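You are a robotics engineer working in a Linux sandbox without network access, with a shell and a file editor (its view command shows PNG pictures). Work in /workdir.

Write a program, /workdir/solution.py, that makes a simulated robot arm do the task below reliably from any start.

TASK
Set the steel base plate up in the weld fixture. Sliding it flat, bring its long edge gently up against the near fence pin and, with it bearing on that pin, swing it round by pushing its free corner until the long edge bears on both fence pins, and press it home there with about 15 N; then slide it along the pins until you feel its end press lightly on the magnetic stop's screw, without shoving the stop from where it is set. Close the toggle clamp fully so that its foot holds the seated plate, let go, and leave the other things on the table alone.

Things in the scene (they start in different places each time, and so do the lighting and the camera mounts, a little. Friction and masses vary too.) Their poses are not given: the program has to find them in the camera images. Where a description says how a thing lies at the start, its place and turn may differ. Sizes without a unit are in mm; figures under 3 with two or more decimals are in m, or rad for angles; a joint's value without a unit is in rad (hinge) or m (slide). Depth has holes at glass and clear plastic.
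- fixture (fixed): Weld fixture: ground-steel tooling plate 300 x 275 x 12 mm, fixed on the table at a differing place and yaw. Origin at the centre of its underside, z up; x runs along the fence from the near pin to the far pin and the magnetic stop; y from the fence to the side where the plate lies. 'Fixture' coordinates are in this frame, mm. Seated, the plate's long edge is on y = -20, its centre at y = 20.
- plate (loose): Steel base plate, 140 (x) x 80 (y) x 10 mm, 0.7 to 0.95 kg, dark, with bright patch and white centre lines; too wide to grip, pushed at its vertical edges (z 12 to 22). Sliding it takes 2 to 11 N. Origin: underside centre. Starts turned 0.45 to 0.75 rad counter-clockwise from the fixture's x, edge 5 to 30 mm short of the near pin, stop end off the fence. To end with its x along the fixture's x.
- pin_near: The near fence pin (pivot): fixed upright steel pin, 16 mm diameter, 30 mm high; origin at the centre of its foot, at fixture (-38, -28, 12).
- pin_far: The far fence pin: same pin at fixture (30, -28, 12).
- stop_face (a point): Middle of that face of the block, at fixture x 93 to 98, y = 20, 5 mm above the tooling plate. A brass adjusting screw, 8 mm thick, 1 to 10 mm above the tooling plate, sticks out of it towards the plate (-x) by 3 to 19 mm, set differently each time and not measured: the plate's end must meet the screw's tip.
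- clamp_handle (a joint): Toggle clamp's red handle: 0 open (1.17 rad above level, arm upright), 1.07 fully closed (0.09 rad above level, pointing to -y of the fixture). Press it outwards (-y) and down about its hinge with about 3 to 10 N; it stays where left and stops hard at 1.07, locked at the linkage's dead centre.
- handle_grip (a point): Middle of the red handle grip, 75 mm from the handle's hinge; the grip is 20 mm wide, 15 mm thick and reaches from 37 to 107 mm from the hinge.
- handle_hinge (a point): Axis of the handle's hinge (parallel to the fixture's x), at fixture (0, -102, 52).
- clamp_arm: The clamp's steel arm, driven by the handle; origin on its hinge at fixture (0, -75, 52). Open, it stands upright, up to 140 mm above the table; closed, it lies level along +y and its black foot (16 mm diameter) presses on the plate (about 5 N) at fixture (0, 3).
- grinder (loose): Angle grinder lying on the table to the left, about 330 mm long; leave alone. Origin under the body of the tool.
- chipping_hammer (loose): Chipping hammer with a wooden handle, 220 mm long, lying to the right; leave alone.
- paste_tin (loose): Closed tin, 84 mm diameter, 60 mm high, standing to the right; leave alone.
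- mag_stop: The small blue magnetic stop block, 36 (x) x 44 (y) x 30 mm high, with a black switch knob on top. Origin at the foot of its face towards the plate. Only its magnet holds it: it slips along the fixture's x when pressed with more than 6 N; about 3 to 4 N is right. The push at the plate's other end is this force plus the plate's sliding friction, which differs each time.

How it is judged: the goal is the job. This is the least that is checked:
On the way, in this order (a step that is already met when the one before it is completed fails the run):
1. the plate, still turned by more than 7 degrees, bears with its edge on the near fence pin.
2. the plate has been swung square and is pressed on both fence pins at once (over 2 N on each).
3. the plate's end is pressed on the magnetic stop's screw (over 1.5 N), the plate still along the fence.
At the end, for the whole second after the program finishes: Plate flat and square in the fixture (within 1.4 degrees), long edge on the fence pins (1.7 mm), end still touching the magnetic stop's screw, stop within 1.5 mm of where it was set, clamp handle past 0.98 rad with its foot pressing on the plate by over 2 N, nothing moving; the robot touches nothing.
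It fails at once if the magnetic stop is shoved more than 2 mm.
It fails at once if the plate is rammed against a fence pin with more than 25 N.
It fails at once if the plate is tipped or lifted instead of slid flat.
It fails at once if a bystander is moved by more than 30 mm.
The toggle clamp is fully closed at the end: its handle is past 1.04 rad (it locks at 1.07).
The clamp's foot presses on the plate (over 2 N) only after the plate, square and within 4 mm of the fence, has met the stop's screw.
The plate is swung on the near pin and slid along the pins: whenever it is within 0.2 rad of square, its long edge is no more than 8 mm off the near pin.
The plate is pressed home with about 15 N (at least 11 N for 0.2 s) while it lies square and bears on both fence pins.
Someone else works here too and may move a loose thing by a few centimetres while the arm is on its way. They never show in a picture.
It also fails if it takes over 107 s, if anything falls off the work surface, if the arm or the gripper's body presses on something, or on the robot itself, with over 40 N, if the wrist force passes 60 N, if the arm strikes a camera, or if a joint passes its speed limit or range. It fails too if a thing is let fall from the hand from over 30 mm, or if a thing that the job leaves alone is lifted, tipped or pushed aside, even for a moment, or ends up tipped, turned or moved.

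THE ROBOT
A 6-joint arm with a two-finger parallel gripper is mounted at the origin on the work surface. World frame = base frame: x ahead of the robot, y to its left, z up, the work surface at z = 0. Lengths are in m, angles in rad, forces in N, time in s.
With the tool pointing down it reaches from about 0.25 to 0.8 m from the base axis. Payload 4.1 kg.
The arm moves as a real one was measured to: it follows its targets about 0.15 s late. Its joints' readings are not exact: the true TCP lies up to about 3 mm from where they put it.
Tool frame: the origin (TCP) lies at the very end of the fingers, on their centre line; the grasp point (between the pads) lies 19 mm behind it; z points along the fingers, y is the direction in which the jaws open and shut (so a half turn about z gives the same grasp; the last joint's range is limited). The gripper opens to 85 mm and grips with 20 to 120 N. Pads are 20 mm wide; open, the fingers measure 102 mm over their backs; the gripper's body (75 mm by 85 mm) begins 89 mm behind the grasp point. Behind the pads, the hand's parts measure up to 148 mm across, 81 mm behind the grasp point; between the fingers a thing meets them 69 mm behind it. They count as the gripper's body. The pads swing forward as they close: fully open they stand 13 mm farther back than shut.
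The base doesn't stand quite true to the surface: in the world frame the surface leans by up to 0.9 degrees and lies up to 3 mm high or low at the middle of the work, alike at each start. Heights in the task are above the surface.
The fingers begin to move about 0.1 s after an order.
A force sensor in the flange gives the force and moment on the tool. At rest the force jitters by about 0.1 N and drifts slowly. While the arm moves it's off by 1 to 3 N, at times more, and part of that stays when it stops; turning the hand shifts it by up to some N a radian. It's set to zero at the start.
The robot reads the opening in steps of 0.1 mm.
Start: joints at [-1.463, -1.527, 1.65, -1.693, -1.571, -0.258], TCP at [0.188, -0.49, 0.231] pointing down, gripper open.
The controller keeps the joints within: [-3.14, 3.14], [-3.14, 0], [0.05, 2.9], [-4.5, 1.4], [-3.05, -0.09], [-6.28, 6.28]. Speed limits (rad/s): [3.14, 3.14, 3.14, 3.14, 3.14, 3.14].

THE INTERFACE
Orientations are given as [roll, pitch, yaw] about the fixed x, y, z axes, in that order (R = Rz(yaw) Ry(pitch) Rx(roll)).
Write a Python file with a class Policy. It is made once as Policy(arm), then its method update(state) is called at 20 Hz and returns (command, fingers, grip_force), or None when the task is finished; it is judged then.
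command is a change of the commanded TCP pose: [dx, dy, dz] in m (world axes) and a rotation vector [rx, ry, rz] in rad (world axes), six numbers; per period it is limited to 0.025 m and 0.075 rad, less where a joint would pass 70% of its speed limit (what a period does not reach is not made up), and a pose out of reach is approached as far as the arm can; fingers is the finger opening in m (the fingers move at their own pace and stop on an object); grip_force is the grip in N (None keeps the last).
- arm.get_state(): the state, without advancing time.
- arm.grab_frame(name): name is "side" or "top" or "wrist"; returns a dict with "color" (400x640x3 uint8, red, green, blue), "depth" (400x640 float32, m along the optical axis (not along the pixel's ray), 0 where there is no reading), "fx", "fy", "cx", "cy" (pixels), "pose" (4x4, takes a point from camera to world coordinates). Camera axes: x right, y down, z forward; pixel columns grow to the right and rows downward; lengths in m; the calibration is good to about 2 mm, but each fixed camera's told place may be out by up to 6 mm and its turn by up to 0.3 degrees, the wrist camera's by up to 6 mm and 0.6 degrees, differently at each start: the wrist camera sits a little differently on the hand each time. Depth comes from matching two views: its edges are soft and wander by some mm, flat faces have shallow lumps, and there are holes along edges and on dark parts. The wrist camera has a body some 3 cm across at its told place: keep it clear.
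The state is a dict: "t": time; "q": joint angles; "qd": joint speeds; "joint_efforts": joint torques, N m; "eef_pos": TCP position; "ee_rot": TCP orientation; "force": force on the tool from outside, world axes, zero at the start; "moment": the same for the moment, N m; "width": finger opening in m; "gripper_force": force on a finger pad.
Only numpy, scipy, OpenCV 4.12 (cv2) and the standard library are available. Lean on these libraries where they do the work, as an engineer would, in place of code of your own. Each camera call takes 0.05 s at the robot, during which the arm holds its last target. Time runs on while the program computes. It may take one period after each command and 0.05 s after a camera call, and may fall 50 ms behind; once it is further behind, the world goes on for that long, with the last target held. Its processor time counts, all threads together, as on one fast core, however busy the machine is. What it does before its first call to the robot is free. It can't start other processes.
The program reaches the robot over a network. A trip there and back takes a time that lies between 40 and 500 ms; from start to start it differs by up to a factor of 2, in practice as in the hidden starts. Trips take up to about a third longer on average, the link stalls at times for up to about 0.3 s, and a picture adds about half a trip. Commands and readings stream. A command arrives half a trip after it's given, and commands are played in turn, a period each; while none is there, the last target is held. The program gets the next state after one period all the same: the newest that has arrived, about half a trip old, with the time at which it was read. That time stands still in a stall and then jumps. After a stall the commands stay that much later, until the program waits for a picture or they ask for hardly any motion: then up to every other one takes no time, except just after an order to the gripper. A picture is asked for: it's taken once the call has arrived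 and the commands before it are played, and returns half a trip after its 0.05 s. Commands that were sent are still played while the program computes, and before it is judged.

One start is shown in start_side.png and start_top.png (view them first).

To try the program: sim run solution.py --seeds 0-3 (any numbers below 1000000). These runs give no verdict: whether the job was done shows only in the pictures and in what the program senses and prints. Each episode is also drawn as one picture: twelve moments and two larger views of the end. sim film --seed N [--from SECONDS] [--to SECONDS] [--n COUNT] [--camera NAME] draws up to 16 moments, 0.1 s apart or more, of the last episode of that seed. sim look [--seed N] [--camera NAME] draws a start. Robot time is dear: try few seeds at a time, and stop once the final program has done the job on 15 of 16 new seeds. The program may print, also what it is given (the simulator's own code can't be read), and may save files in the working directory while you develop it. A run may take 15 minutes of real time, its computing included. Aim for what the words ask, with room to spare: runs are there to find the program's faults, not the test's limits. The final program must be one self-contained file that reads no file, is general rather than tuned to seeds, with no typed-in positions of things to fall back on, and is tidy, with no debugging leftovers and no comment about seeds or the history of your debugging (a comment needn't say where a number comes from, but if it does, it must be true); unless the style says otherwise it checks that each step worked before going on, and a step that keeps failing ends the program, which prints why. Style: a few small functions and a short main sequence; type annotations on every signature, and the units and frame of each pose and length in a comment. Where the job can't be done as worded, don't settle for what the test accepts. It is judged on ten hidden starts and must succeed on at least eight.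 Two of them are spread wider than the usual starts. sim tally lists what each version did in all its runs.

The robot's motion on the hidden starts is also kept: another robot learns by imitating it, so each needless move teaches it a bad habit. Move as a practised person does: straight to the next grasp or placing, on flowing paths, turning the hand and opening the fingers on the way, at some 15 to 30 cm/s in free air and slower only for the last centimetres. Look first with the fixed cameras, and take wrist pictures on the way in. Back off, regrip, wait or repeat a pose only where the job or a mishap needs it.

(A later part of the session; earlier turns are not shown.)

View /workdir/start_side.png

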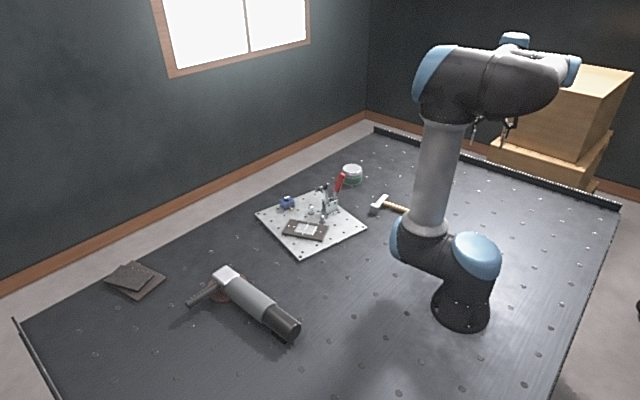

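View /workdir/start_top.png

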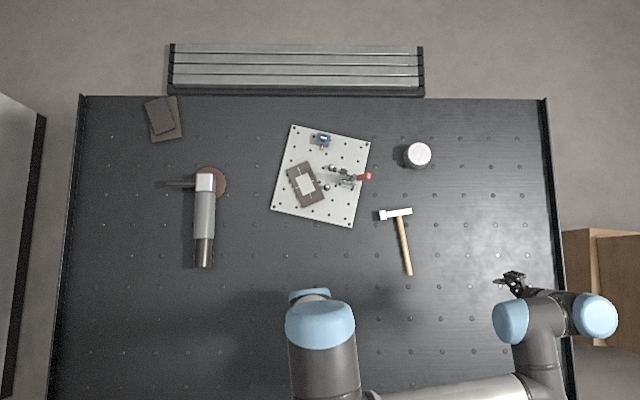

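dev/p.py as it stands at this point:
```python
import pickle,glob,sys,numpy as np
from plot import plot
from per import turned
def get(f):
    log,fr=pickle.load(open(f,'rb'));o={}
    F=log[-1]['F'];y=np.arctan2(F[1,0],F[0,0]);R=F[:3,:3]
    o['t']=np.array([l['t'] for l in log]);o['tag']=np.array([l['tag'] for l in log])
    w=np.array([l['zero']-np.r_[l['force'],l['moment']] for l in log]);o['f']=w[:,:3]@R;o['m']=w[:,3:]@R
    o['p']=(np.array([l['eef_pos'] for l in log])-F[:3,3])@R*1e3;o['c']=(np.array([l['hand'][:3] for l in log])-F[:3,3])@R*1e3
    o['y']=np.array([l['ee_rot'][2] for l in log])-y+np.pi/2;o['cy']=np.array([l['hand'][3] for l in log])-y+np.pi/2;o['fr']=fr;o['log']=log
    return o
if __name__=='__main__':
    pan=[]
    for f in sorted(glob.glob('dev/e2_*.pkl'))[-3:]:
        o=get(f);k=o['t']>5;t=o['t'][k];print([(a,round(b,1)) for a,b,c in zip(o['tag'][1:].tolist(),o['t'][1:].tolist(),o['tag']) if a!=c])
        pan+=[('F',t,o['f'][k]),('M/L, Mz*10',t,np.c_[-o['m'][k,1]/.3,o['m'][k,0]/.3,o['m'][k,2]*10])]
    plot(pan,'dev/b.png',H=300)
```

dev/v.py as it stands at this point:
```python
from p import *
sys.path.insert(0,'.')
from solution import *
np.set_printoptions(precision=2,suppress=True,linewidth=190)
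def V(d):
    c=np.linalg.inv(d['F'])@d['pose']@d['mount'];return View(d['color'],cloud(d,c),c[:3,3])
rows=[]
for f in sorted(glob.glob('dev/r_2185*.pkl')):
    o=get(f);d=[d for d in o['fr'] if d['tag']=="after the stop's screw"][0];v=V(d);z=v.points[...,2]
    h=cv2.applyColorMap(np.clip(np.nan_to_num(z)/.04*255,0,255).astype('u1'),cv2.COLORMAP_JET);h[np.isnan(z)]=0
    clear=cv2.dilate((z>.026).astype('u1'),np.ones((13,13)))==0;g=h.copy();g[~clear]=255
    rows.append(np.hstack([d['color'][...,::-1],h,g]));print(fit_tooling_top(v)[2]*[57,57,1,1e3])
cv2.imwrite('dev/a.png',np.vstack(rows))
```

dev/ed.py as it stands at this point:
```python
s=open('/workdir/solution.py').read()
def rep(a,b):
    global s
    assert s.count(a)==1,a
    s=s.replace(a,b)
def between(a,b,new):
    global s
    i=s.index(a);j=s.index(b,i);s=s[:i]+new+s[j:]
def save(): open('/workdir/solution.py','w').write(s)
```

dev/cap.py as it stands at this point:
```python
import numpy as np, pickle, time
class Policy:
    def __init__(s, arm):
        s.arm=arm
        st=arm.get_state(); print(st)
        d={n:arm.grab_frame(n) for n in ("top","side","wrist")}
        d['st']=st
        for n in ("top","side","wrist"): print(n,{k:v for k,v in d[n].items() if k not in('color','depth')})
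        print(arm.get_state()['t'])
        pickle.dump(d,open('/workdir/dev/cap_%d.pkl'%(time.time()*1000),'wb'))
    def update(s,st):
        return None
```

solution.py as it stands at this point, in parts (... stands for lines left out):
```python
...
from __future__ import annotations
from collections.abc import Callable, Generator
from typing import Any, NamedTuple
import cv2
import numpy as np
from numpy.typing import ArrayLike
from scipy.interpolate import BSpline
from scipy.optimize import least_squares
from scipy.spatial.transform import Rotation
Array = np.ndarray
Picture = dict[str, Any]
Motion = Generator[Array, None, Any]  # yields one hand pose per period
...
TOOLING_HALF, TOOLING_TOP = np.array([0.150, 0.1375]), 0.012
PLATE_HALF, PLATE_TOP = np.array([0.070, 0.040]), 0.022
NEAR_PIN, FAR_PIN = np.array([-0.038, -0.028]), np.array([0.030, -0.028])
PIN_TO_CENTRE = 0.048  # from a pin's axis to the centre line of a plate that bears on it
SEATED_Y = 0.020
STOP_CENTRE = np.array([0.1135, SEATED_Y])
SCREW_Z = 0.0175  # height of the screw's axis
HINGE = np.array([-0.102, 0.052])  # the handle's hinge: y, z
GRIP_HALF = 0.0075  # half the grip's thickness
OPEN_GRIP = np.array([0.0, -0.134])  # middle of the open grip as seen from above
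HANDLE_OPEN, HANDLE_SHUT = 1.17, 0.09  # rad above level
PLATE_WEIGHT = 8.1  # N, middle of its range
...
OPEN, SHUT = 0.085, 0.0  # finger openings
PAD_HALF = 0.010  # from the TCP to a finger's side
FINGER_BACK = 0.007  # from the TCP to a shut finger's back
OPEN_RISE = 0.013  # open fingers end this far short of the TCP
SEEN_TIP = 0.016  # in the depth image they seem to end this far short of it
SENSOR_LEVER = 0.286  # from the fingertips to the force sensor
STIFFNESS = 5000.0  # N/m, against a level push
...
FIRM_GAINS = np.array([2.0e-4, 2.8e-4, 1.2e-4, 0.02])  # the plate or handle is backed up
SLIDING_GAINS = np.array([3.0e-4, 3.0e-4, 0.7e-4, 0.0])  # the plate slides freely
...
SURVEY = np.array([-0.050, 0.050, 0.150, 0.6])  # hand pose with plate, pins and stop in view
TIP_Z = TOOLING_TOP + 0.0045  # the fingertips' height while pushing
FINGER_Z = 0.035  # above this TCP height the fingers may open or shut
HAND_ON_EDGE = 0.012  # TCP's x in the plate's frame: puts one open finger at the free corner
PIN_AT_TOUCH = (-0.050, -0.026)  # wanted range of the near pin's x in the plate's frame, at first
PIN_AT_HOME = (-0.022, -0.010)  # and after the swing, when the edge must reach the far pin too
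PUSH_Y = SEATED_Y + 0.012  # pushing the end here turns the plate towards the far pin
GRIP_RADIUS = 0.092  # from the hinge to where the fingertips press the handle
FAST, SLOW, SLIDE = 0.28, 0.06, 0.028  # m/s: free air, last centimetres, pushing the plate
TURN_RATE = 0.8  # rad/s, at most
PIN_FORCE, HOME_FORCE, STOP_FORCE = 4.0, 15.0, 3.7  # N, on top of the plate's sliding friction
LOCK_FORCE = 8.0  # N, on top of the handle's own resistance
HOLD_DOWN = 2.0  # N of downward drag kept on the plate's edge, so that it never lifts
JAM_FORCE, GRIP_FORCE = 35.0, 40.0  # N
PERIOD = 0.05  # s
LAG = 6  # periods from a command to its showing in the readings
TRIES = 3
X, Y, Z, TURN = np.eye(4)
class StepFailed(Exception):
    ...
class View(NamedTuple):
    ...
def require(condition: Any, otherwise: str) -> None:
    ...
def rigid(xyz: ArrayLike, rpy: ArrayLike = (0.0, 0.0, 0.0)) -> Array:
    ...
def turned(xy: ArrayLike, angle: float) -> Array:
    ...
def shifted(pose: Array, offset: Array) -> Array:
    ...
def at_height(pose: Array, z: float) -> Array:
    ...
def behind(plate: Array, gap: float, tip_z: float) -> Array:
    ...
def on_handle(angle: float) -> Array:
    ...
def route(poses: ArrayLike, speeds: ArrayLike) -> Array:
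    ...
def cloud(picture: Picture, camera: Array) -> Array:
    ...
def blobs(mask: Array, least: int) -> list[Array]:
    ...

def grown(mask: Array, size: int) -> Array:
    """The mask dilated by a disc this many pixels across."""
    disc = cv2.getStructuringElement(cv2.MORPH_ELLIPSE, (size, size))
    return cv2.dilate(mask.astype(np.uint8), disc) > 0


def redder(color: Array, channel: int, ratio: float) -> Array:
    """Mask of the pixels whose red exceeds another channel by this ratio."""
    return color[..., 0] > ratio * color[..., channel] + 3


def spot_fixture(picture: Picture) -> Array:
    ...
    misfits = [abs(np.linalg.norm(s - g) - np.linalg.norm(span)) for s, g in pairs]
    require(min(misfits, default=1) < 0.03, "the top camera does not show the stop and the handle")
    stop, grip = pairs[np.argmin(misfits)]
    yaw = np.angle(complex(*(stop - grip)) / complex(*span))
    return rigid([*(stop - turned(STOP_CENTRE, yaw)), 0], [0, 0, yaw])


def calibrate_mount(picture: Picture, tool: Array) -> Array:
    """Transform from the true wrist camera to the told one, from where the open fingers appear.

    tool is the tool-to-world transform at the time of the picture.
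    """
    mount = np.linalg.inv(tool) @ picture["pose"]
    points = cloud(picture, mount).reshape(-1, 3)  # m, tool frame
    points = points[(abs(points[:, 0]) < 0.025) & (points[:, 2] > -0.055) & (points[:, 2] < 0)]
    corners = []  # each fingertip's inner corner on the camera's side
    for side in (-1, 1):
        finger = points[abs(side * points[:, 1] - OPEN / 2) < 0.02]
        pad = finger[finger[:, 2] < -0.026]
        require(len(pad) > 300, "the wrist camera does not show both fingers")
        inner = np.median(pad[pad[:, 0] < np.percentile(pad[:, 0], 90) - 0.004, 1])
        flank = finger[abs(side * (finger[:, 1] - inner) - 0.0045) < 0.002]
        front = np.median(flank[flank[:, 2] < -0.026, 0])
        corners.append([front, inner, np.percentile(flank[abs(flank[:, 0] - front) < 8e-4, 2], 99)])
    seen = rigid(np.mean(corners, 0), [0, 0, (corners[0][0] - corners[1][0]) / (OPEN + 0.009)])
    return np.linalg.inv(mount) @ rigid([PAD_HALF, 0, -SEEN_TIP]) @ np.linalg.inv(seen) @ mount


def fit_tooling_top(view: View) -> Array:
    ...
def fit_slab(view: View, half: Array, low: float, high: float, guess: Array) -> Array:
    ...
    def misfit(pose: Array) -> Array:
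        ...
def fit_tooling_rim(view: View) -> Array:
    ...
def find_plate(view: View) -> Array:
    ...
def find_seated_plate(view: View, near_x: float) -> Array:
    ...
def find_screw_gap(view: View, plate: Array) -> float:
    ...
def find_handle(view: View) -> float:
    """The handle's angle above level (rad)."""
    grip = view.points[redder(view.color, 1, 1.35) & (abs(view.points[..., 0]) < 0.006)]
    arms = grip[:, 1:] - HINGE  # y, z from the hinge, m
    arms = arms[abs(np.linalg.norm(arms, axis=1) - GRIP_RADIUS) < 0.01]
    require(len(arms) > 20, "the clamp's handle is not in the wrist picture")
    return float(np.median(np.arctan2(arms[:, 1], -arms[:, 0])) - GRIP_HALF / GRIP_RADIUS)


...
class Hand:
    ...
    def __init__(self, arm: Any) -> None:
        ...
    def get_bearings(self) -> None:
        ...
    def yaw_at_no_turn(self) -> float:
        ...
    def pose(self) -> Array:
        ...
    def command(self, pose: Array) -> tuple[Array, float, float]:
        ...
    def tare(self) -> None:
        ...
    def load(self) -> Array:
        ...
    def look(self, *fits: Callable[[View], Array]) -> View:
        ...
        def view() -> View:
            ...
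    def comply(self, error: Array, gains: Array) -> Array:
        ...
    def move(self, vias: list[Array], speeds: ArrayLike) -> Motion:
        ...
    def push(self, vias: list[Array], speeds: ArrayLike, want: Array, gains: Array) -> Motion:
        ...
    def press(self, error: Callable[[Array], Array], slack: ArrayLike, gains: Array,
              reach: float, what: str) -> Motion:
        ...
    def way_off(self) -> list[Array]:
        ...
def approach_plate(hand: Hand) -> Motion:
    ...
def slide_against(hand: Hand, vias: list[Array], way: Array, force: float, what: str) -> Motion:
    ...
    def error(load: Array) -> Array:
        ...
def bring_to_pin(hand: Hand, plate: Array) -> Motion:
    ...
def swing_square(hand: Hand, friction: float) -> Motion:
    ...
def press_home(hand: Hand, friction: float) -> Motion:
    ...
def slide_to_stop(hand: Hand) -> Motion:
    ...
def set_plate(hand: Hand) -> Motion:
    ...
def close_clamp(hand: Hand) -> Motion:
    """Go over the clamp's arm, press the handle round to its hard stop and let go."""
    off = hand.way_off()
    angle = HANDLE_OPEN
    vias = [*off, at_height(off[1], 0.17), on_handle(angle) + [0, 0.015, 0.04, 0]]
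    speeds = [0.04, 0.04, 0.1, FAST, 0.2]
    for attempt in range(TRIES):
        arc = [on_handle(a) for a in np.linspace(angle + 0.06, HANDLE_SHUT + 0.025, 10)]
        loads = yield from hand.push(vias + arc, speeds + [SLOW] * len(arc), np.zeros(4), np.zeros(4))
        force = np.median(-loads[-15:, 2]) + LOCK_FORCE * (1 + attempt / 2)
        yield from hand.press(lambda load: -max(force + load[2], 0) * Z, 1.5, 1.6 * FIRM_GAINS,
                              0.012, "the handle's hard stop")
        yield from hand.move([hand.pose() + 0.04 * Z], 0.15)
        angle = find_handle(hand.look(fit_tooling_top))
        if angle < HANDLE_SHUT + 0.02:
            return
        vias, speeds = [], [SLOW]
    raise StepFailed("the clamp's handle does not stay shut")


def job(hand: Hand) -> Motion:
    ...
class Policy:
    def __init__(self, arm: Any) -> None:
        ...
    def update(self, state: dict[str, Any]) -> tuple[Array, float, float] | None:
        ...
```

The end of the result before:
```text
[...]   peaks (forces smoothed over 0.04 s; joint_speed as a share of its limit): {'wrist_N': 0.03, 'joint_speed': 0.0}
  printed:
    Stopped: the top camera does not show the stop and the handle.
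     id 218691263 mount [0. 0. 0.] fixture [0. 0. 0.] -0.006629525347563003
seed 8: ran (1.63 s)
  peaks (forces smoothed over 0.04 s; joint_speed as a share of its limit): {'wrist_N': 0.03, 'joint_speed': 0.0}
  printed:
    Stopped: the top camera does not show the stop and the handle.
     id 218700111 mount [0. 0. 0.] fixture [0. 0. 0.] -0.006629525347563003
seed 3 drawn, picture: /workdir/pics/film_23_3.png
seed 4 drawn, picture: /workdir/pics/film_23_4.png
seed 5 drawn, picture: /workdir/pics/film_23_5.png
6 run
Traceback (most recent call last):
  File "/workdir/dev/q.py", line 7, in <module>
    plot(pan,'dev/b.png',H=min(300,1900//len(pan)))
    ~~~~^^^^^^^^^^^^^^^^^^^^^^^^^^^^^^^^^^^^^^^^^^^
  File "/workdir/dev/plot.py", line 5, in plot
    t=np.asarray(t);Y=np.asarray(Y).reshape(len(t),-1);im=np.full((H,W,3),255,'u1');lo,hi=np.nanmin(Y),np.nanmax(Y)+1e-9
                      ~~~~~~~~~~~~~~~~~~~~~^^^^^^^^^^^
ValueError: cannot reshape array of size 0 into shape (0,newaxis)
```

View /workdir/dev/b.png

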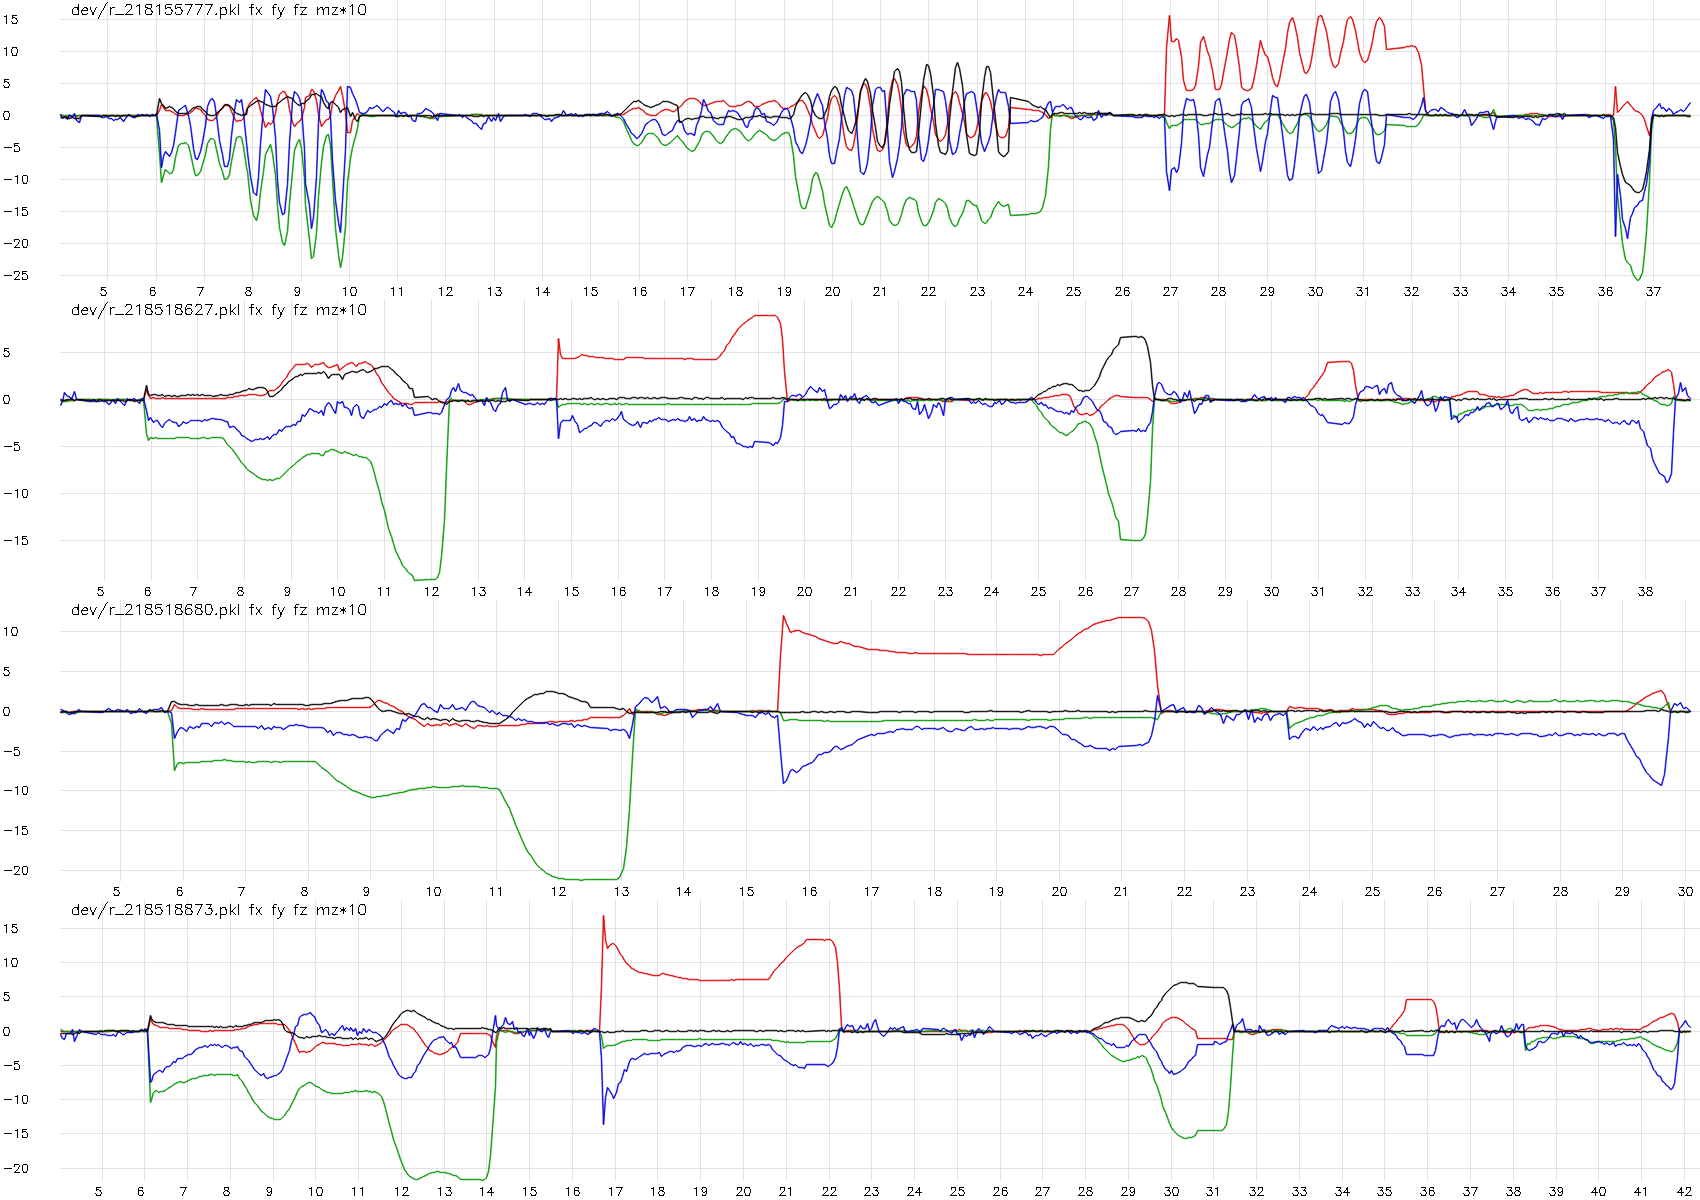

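```bash
cd /workdir; cat > dev/v.py <<'E'
from p import *
sys.path.insert(0,'.')
from solution import *
np.set_printoptions(precision=2,suppress=True,linewidth=190)
A=[];B=[];fs=sorted(glob.glob('dev/r_*.pkl'))
for f in fs:
    log,fr=pickle.load(open(f,'rb'));d=fr[0]
    if len(fr)>2: B.append(fr[-1]['color'][...,::-1]);continue
    z=cloud(d,d['pose'])[...,2];h=cv2.applyColorMap(np.clip(np.nan_to_num(z+.02)/.2*255,0,255).astype('u1'),cv2.COLORMAP_JET);h[np.isnan(z)]=0
    c=d['color'];m=np.dstack([redder(c[...,::-1],2,1.25),0*z>1,redder(c,1,1.35)]).astype('u1')*255
    A.append(cv2.resize(np.vstack([x[90:250,200:413] for x in(c[...,::-1],h,m)]),(640,1440),interpolation=0))
cv2.imwrite('dev/a.png',np.vstack([np.hstack(A),np.hstack(B)]))
E
python3 dev/v.py
```

View /workdir/dev/a.png

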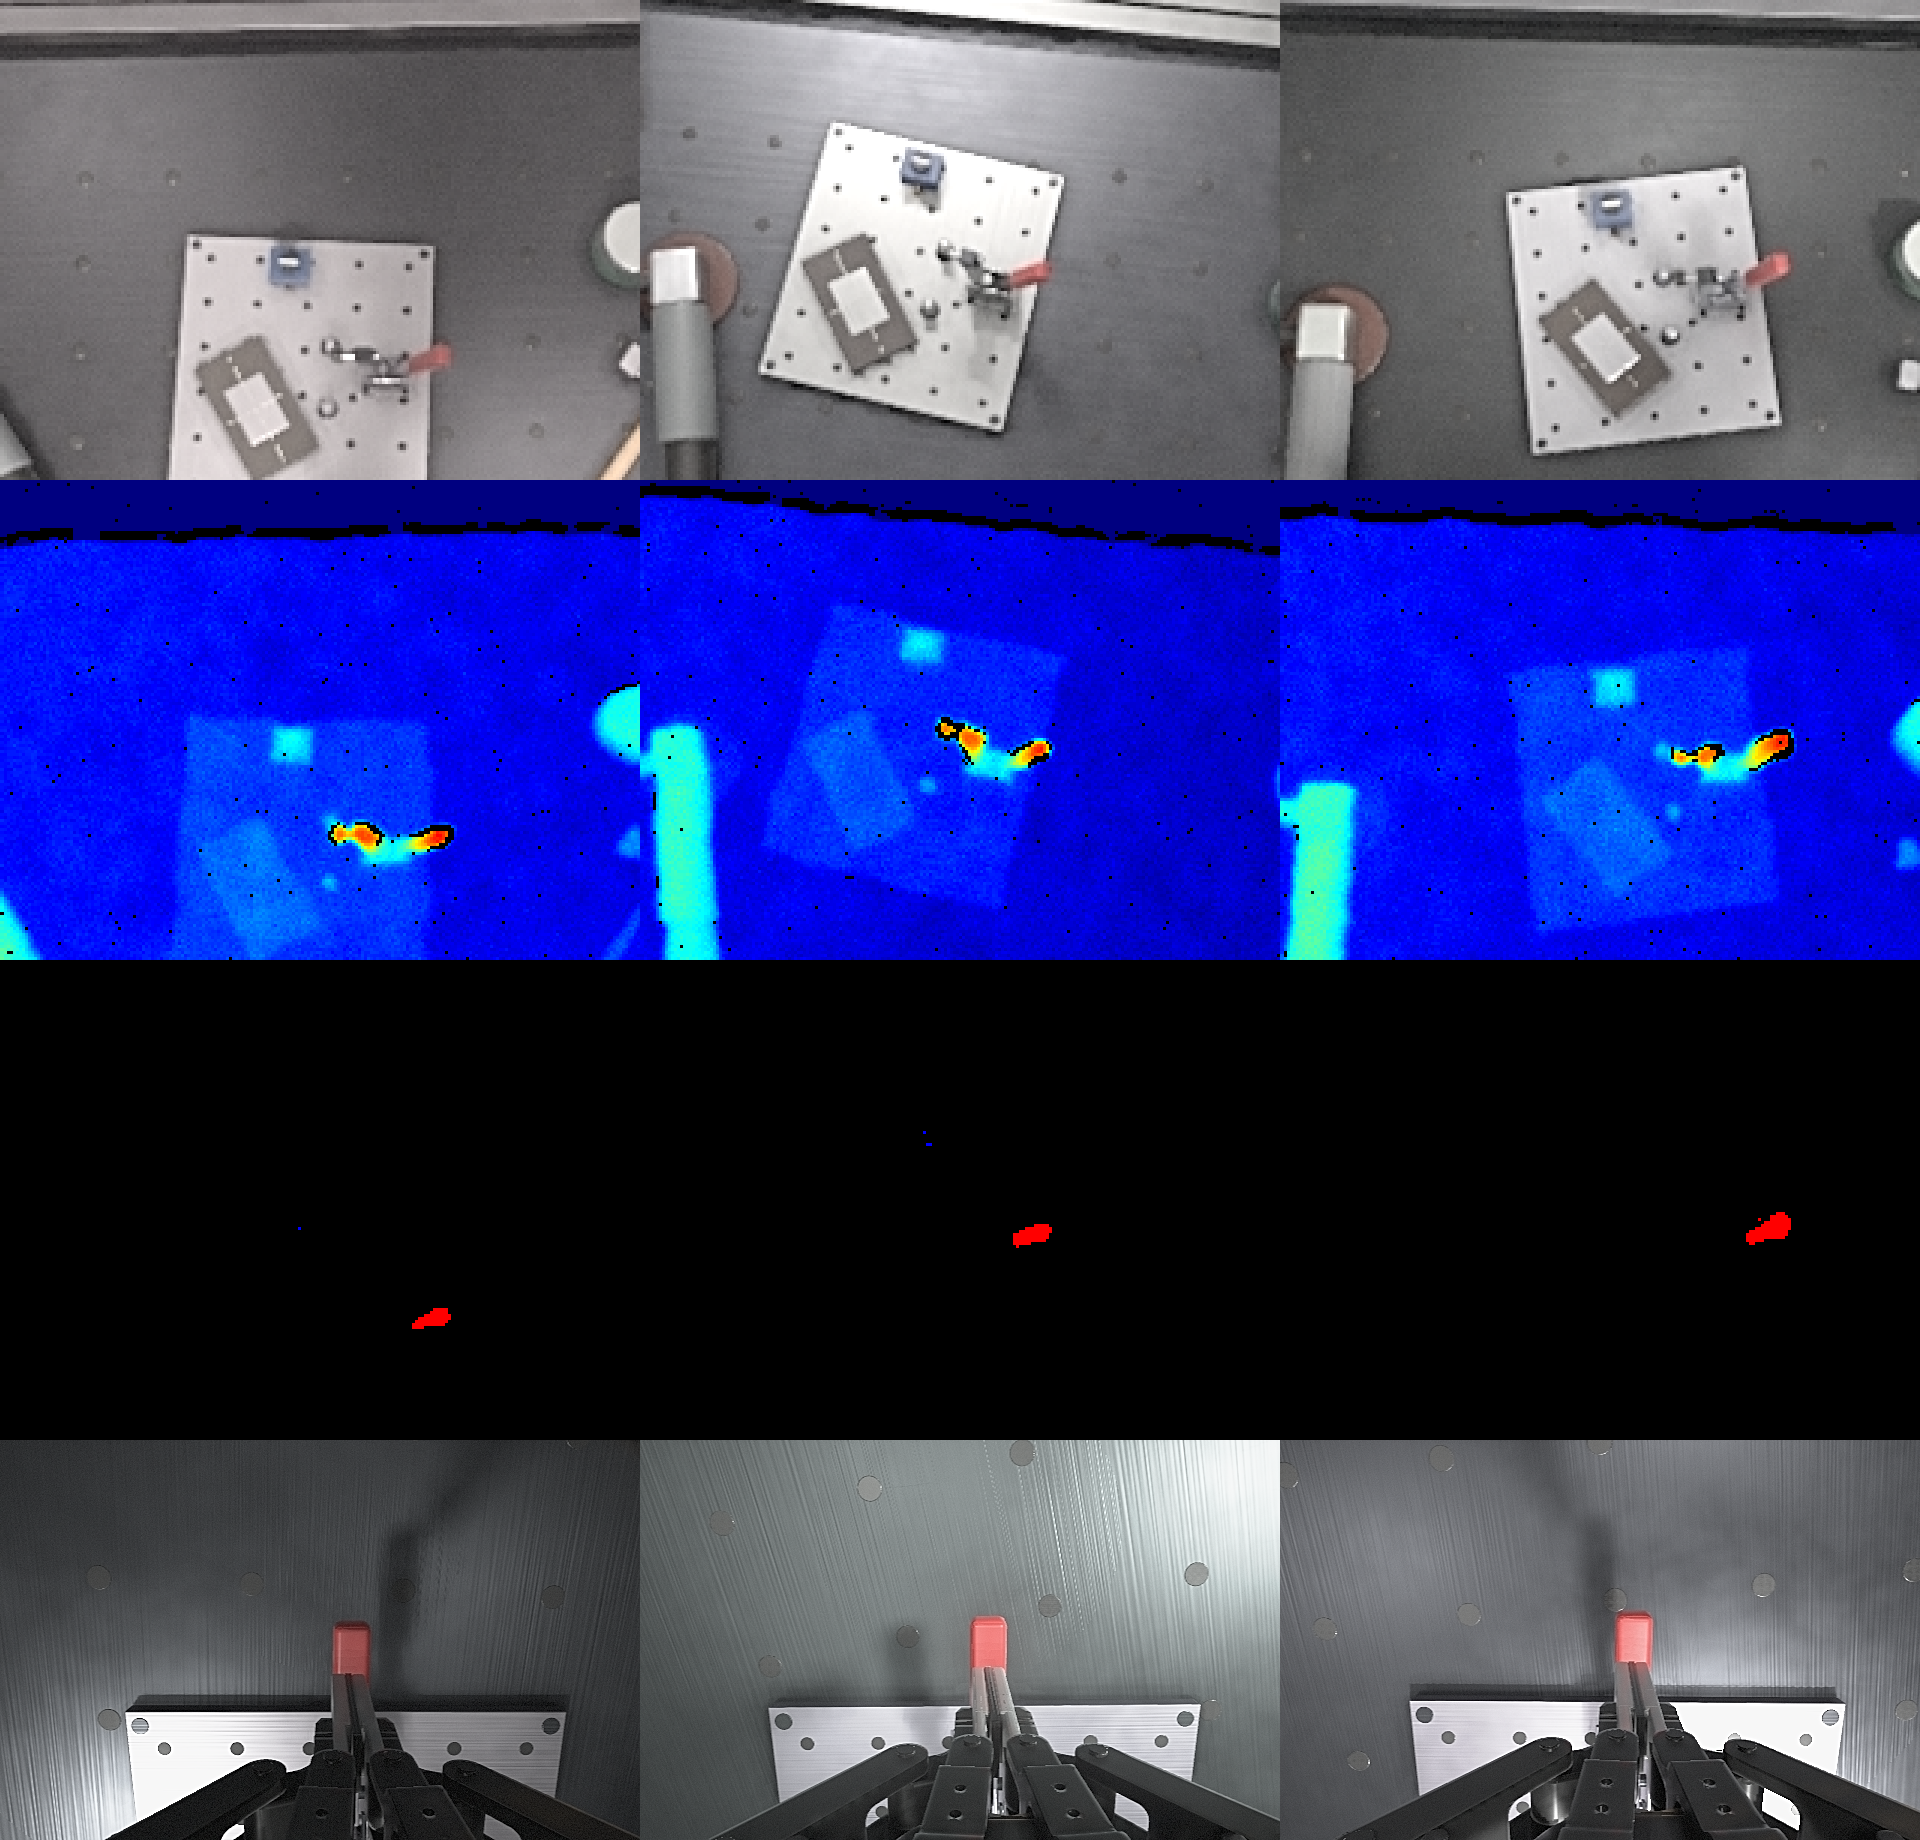

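```bash
cd /workdir; python3 - <<'E'
import sys;sys.path.insert(0,'dev')
from ed import *
between("def redder(","def calibrate_mount",'''def red_mask(color: Array) -> Array:
    """Mask of the clearly red pixels."""
    return color[..., 0] > 1.35 * color[..., 1:].max(-1) + 3


def spot_fixture(picture: Picture) -> Array:
    """Rough fixture-to-world transform, from the red handle and the stop in the top picture."""
    points, color = cloud(picture, picture["pose"]), picture["color"]
    xy, z = points[..., :2], points[..., 2]  # m, world frame
    grips = blobs(red_mask(color) & (z > 0.06) & (z < 0.18) & (np.linalg.norm(xy, axis=-1) < 0.85), 8)
    require(grips, "the top camera does not show the clamp's handle")
    grip, span = np.median(xy[grips[0]], 0), STOP_CENTRE - OPEN_GRIP
    ring = abs(np.linalg.norm(xy - grip, axis=-1) - np.linalg.norm(span)) < 0.04
    height = z - np.percentile(z[ring], 40)
    blocks = blobs(ring & (height > 0.03) & (height < 0.07), 50)
    require(blocks, "the top camera does not show the stop")
    bluest = max(blocks, key=lambda block: np.mean(color[block] @ [-0.5, -0.5, 1]))
    stop = np.median(xy[bluest], 0)
    yaw = np.angle(complex(*(stop - grip)) / complex(*span))
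    return rigid([*(stop - turned(STOP_CENTRE, yaw)), 0], [0, 0, yaw])


''')
between("    grip = view.points[redder","    arms = arms[","""    x, y, z = np.moveaxis(view.points, -1, 0)
    table = z[(np.hypot(x, y - HINGE[0] + GRIP_RADIUS) < 0.05) & (z < 0.007)]
    grip = view.points[red_mask(view.color) & (abs(x) < 0.006)]
    arms = grip[:, 1:] - HINGE - [0, np.median(table)]  # y, z from the hinge, m
""")
rep("find_handle(hand.look(fit_tooling_top))","find_handle(hand.look())")
save()
E
cat > dev/cap.py <<'E'
import numpy as np, pickle, time
class Policy:
    def __init__(s, arm):
        st=arm.get_state();d={n:arm.grab_frame(n) for n in ("top","wrist")};d['st']=st
        pickle.dump(d,open('/workdir/dev/cap_%d_%d.pkl'%(time.time(),np.random.default_rng().integers(1e6)),'wb'))
    def update(s,st): return None
E
sim run dev/cap.py --seeds 9-28 | tail -1
cat > dev/v.py <<'E'
from p import *
sys.path.insert(0,'.')
from solution import *
np.set_printoptions(precision=2,suppress=True,linewidth=190)
def V(d):
    c=np.linalg.inv(d['F'])@d['pose']@d['mount'];return View(d['color'],cloud(d,c),c[:3,3])
S=[]
for f in sorted(glob.glob('dev/r_*.pkl')):
    log,fr=pickle.load(open(f,'rb'));S.append(dict(top=fr[0]))
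    if len(fr)>2: print('handle',find_handle(V(fr[-1])),(log[-1]['F'][:3,3]-spot_fixture(fr[0])[:3,3])*1e3)
S+=[pickle.load(open(f,'rb')) for f in sorted(glob.glob('dev/cap_*.pkl'))];ims=[]
for s in S:
    d=s['top'];F=spot_fixture(d);g=np.mgrid[-.2:.2:.00125,-.2:.2:.00125].reshape(2,-1).T
    P=(np.linalg.inv(d['pose'])@F@np.c_[-g,np.full(len(g),.015),np.ones(len(g))].T)
    u=(P[0]/P[2]*d['fx']+d['cx']).reshape(320,320).astype('f4');v=(P[1]/P[2]*d['fy']+d['cy']).reshape(320,320).astype('f4')
    im=cv2.remap(d['color'][...,::-1].copy(),u,v,1);cv2.rectangle(im,(50,40),(270,280),(0,255,0));ims.append(im)
    if 'wrist' in s:
        M=calibrate_mount(s['wrist'],rigid(s['st']['eef_pos'],s['st']['ee_rot']));print(F[:2,3],round(np.arctan2(F[1,0],F[0,0]),2),M[:3,3]*1e3,round(M[1,0]*57,2))
cv2.imwrite('dev/a.png',np.vstack([np.hstack(ims[i:i+6]) for i in range(0,30,6)]))
E
python3 dev/v.py
```

View /workdir/dev/a.png

```text
20 run
handle 0.08393165151801454 [5.09 5.33 0.99]
handle 0.08787459867886133 [2.99 1.75 0.15]
handle 0.08813130398700647 [5.23 3.64 1.48]
[0.53 0.01] 0.03 [-1.66 -1.3   3.74] -0.13
[0.6 0. ] -0.25 [-3.12 -4.48  0.84] 0.13
[ 0.56 -0.02] 0.22 [ 2.66 -3.7   1.49] 0.1
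[0.54 0.01] -0.22 [-2.77 -4.86 -2.41] -0.32
[ 0.49 -0.07] 0.14 [-3.69 -1.42  1.96] 0.21
[0.47 0.05] -0.24 [-3.02 -5.51 -1.87] 0.21
[0.58 0.12] -0.18 [-1.26 -0.43  5.19] -0.26
[ 0.53 -0.02] -0.18 [ 2.57 -3.66 -3.  ] 0.16
[0.47 0.04] -0.11 [-4.67 -1.71  3.03] -0.07
[0.49 0.06] 0.17 [-2.83 -3.8   1.55] -0.01
[0.54 0.03] -0.22 [ 4.04 -1.82  5.4 ] 0.04
[ 0.57 -0.14] -0.05 [-0.58 -5.07  2.79] -0.1
[ 0.55 -0.12] -0.07 [-1.01  1.5   6.48] -0.51
[0.53 0.02] -0.22 [-2.61 -5.17  4.31] -0.37
[0.55 0.14] -0.22 [ 0.93 -2.34  0.66] -0.62
[ 0.54 -0.08] 0.01 [-1.52 -1.7   4.06] 0.05
[ 0.61 -0.02] -0.22 [-1.82  0.64  2.32] -0.03
[ 0.56 -0.03] 0.07 [-1.81 -2.34 -1.69] 0.39
[0.61 0.07] -0.19 [-2.68 -3.55  5.31] -0.56
[ 0.6  -0.12] -0.0 [3.54 3.63 1.01] 0.41
Traceback (most recent call last):
  File "/workdir/dev/v.py", line 13, in <module>
    d=s['top'];F=spot_fixture(d);g=np.mgrid[-.2:.2:.00125,-.2:.2:.00125].reshape(2,-1).T
                 ~~~~~~~~~~~~^^^
  File "/workdir/solution.py", line 184, in spot_fixture
    require(grips, "the top camera does not show the clamp's handle")
    ~~~~~~~^^^^^^^^^^^^^^^^^^^^^^^^^^^^^^^^^^^^^^^^^^^^^^^^^^^^^^^^^^
  File "/workdir/solution.py", line 91, in require
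    raise StepFailed(otherwise)
solution.StepFailed: the top camera does not show the clamp's handle
```

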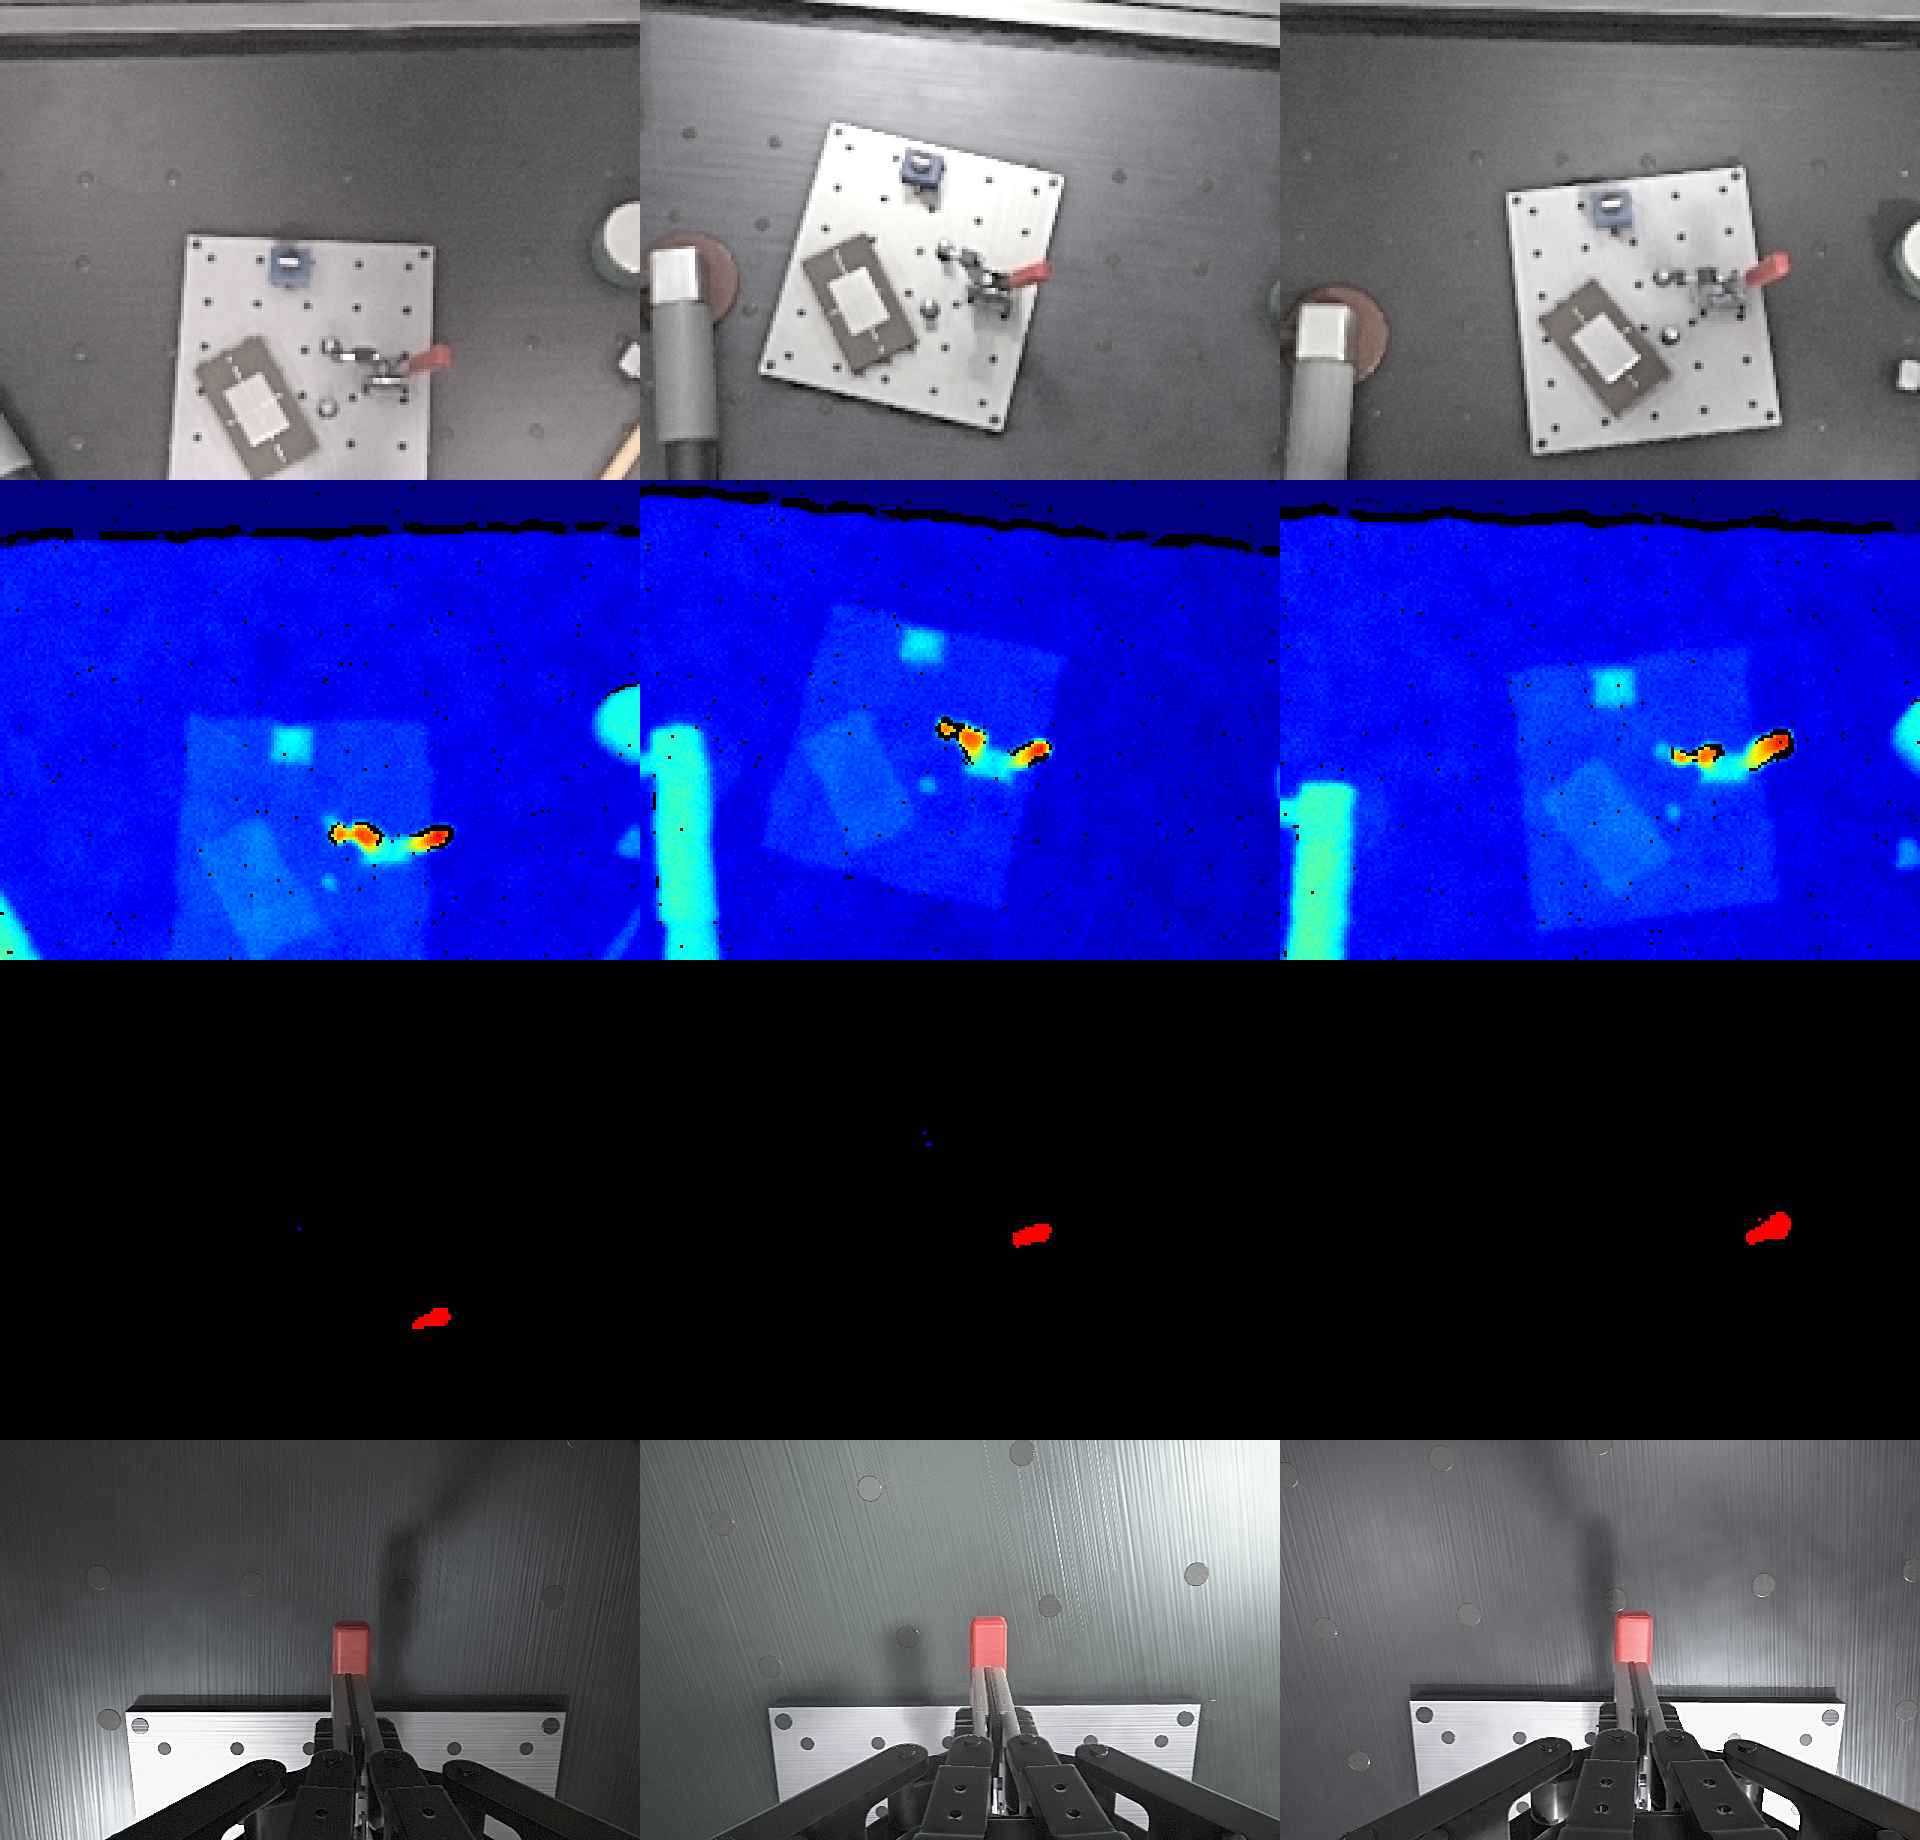

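```bash
cd /workdir; cat > dev/w.py <<'E'
from p import *
sys.path.insert(0,'.')
from solution import *
A=[]
for f in sorted(glob.glob('dev/cap_*.pkl')):
    d=pickle.load(open(f,'rb'))['top'];P=cloud(d,d['pose']);z=P[...,2];c=d['color'].astype(float)
    m=(z>.06)&(z<.18)&(np.linalg.norm(P[...,:2],axis=-1)<.85);r=(c[...,0]-c[...,1:].max(-1))[m];q=(c[...,0]/(1+c[...,1:].max(-1)))[m]
    print(np.sort(r)[[-10,-30,-60,-120]],np.sort(q)[[-10,-30,-60,-120]].round(2))
    try: spot_fixture(d)
    except StepFailed:
        h=cv2.applyColorMap(np.clip(np.nan_to_num(z+.02)/.2*255,0,255).astype('u1'),cv2.COLORMAP_JET);h[np.isnan(z)]=0
        A.append(cv2.resize(np.hstack([x[60:260,200:500] for x in(d['color'][...,::-1],h)]),None,fx=3,fy=3,interpolation=0))
cv2.imwrite('dev/a.png',np.vstack(A))
E
python3 dev/w.py
```

View /workdir/dev/a.png

```text
[88. 78. 55.  7.] [1.78 1.67 1.48 1.06]
[88. 78. 60.  4.] [1.75 1.67 1.49 1.02]
[105.  96.  75.   2.] [1.86 1.78 1.61 1.01]
[79. 70. 52.  4.] [1.71 1.64 1.46 1.03]
[85. 76. 60.  7.] [1.8  1.68 1.55 1.04]
[68. 45. 24.  3.] [1.58 1.45 1.19 1.02]
[45. 34. 16.  2.] [1.44 1.32 1.1  1.01]
[84. 75. 59.  5.] [1.75 1.63 1.48 1.03]
[81. 71. 53.  4.] [1.69 1.6  1.45 1.02]
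[69. 49. 34.  4.] [1.71 1.62 1.46 1.02]
[50. 33. 22.  6.] [1.39 1.32 1.22 1.03]
[77. 55. 40.  8.] [1.71 1.5  1.4  1.07]
[96. 88. 71.  4.] [1.84 1.73 1.59 1.02]
[53. 42. 27.  2.] [1.6  1.51 1.28 1.01]
[46. 36. 22.  3.] [1.39 1.28 1.19 1.01]
[70. 52. 36.  3.] [1.68 1.56 1.39 1.02]
[70. 61. 41.  9.] [1.58 1.54 1.4  1.04]
[77. 69. 51.  2.] [1.72 1.67 1.53 1.01]
[54. 36. 24.  4.] [1.55 1.42 1.24 1.02]
[82. 73. 56.  4.] [1.78 1.71 1.58 1.02]
[47. 31. 24.  4.] [1.31 1.22 1.18 1.02]
[97. 91. 77.  5.] [1.92 1.79 1.61 1.02]
[74. 56. 37.  4.] [1.68 1.61 1.38 1.02]
[65. 44. 30.  3.] [1.58 1.45 1.29 1.01]
```

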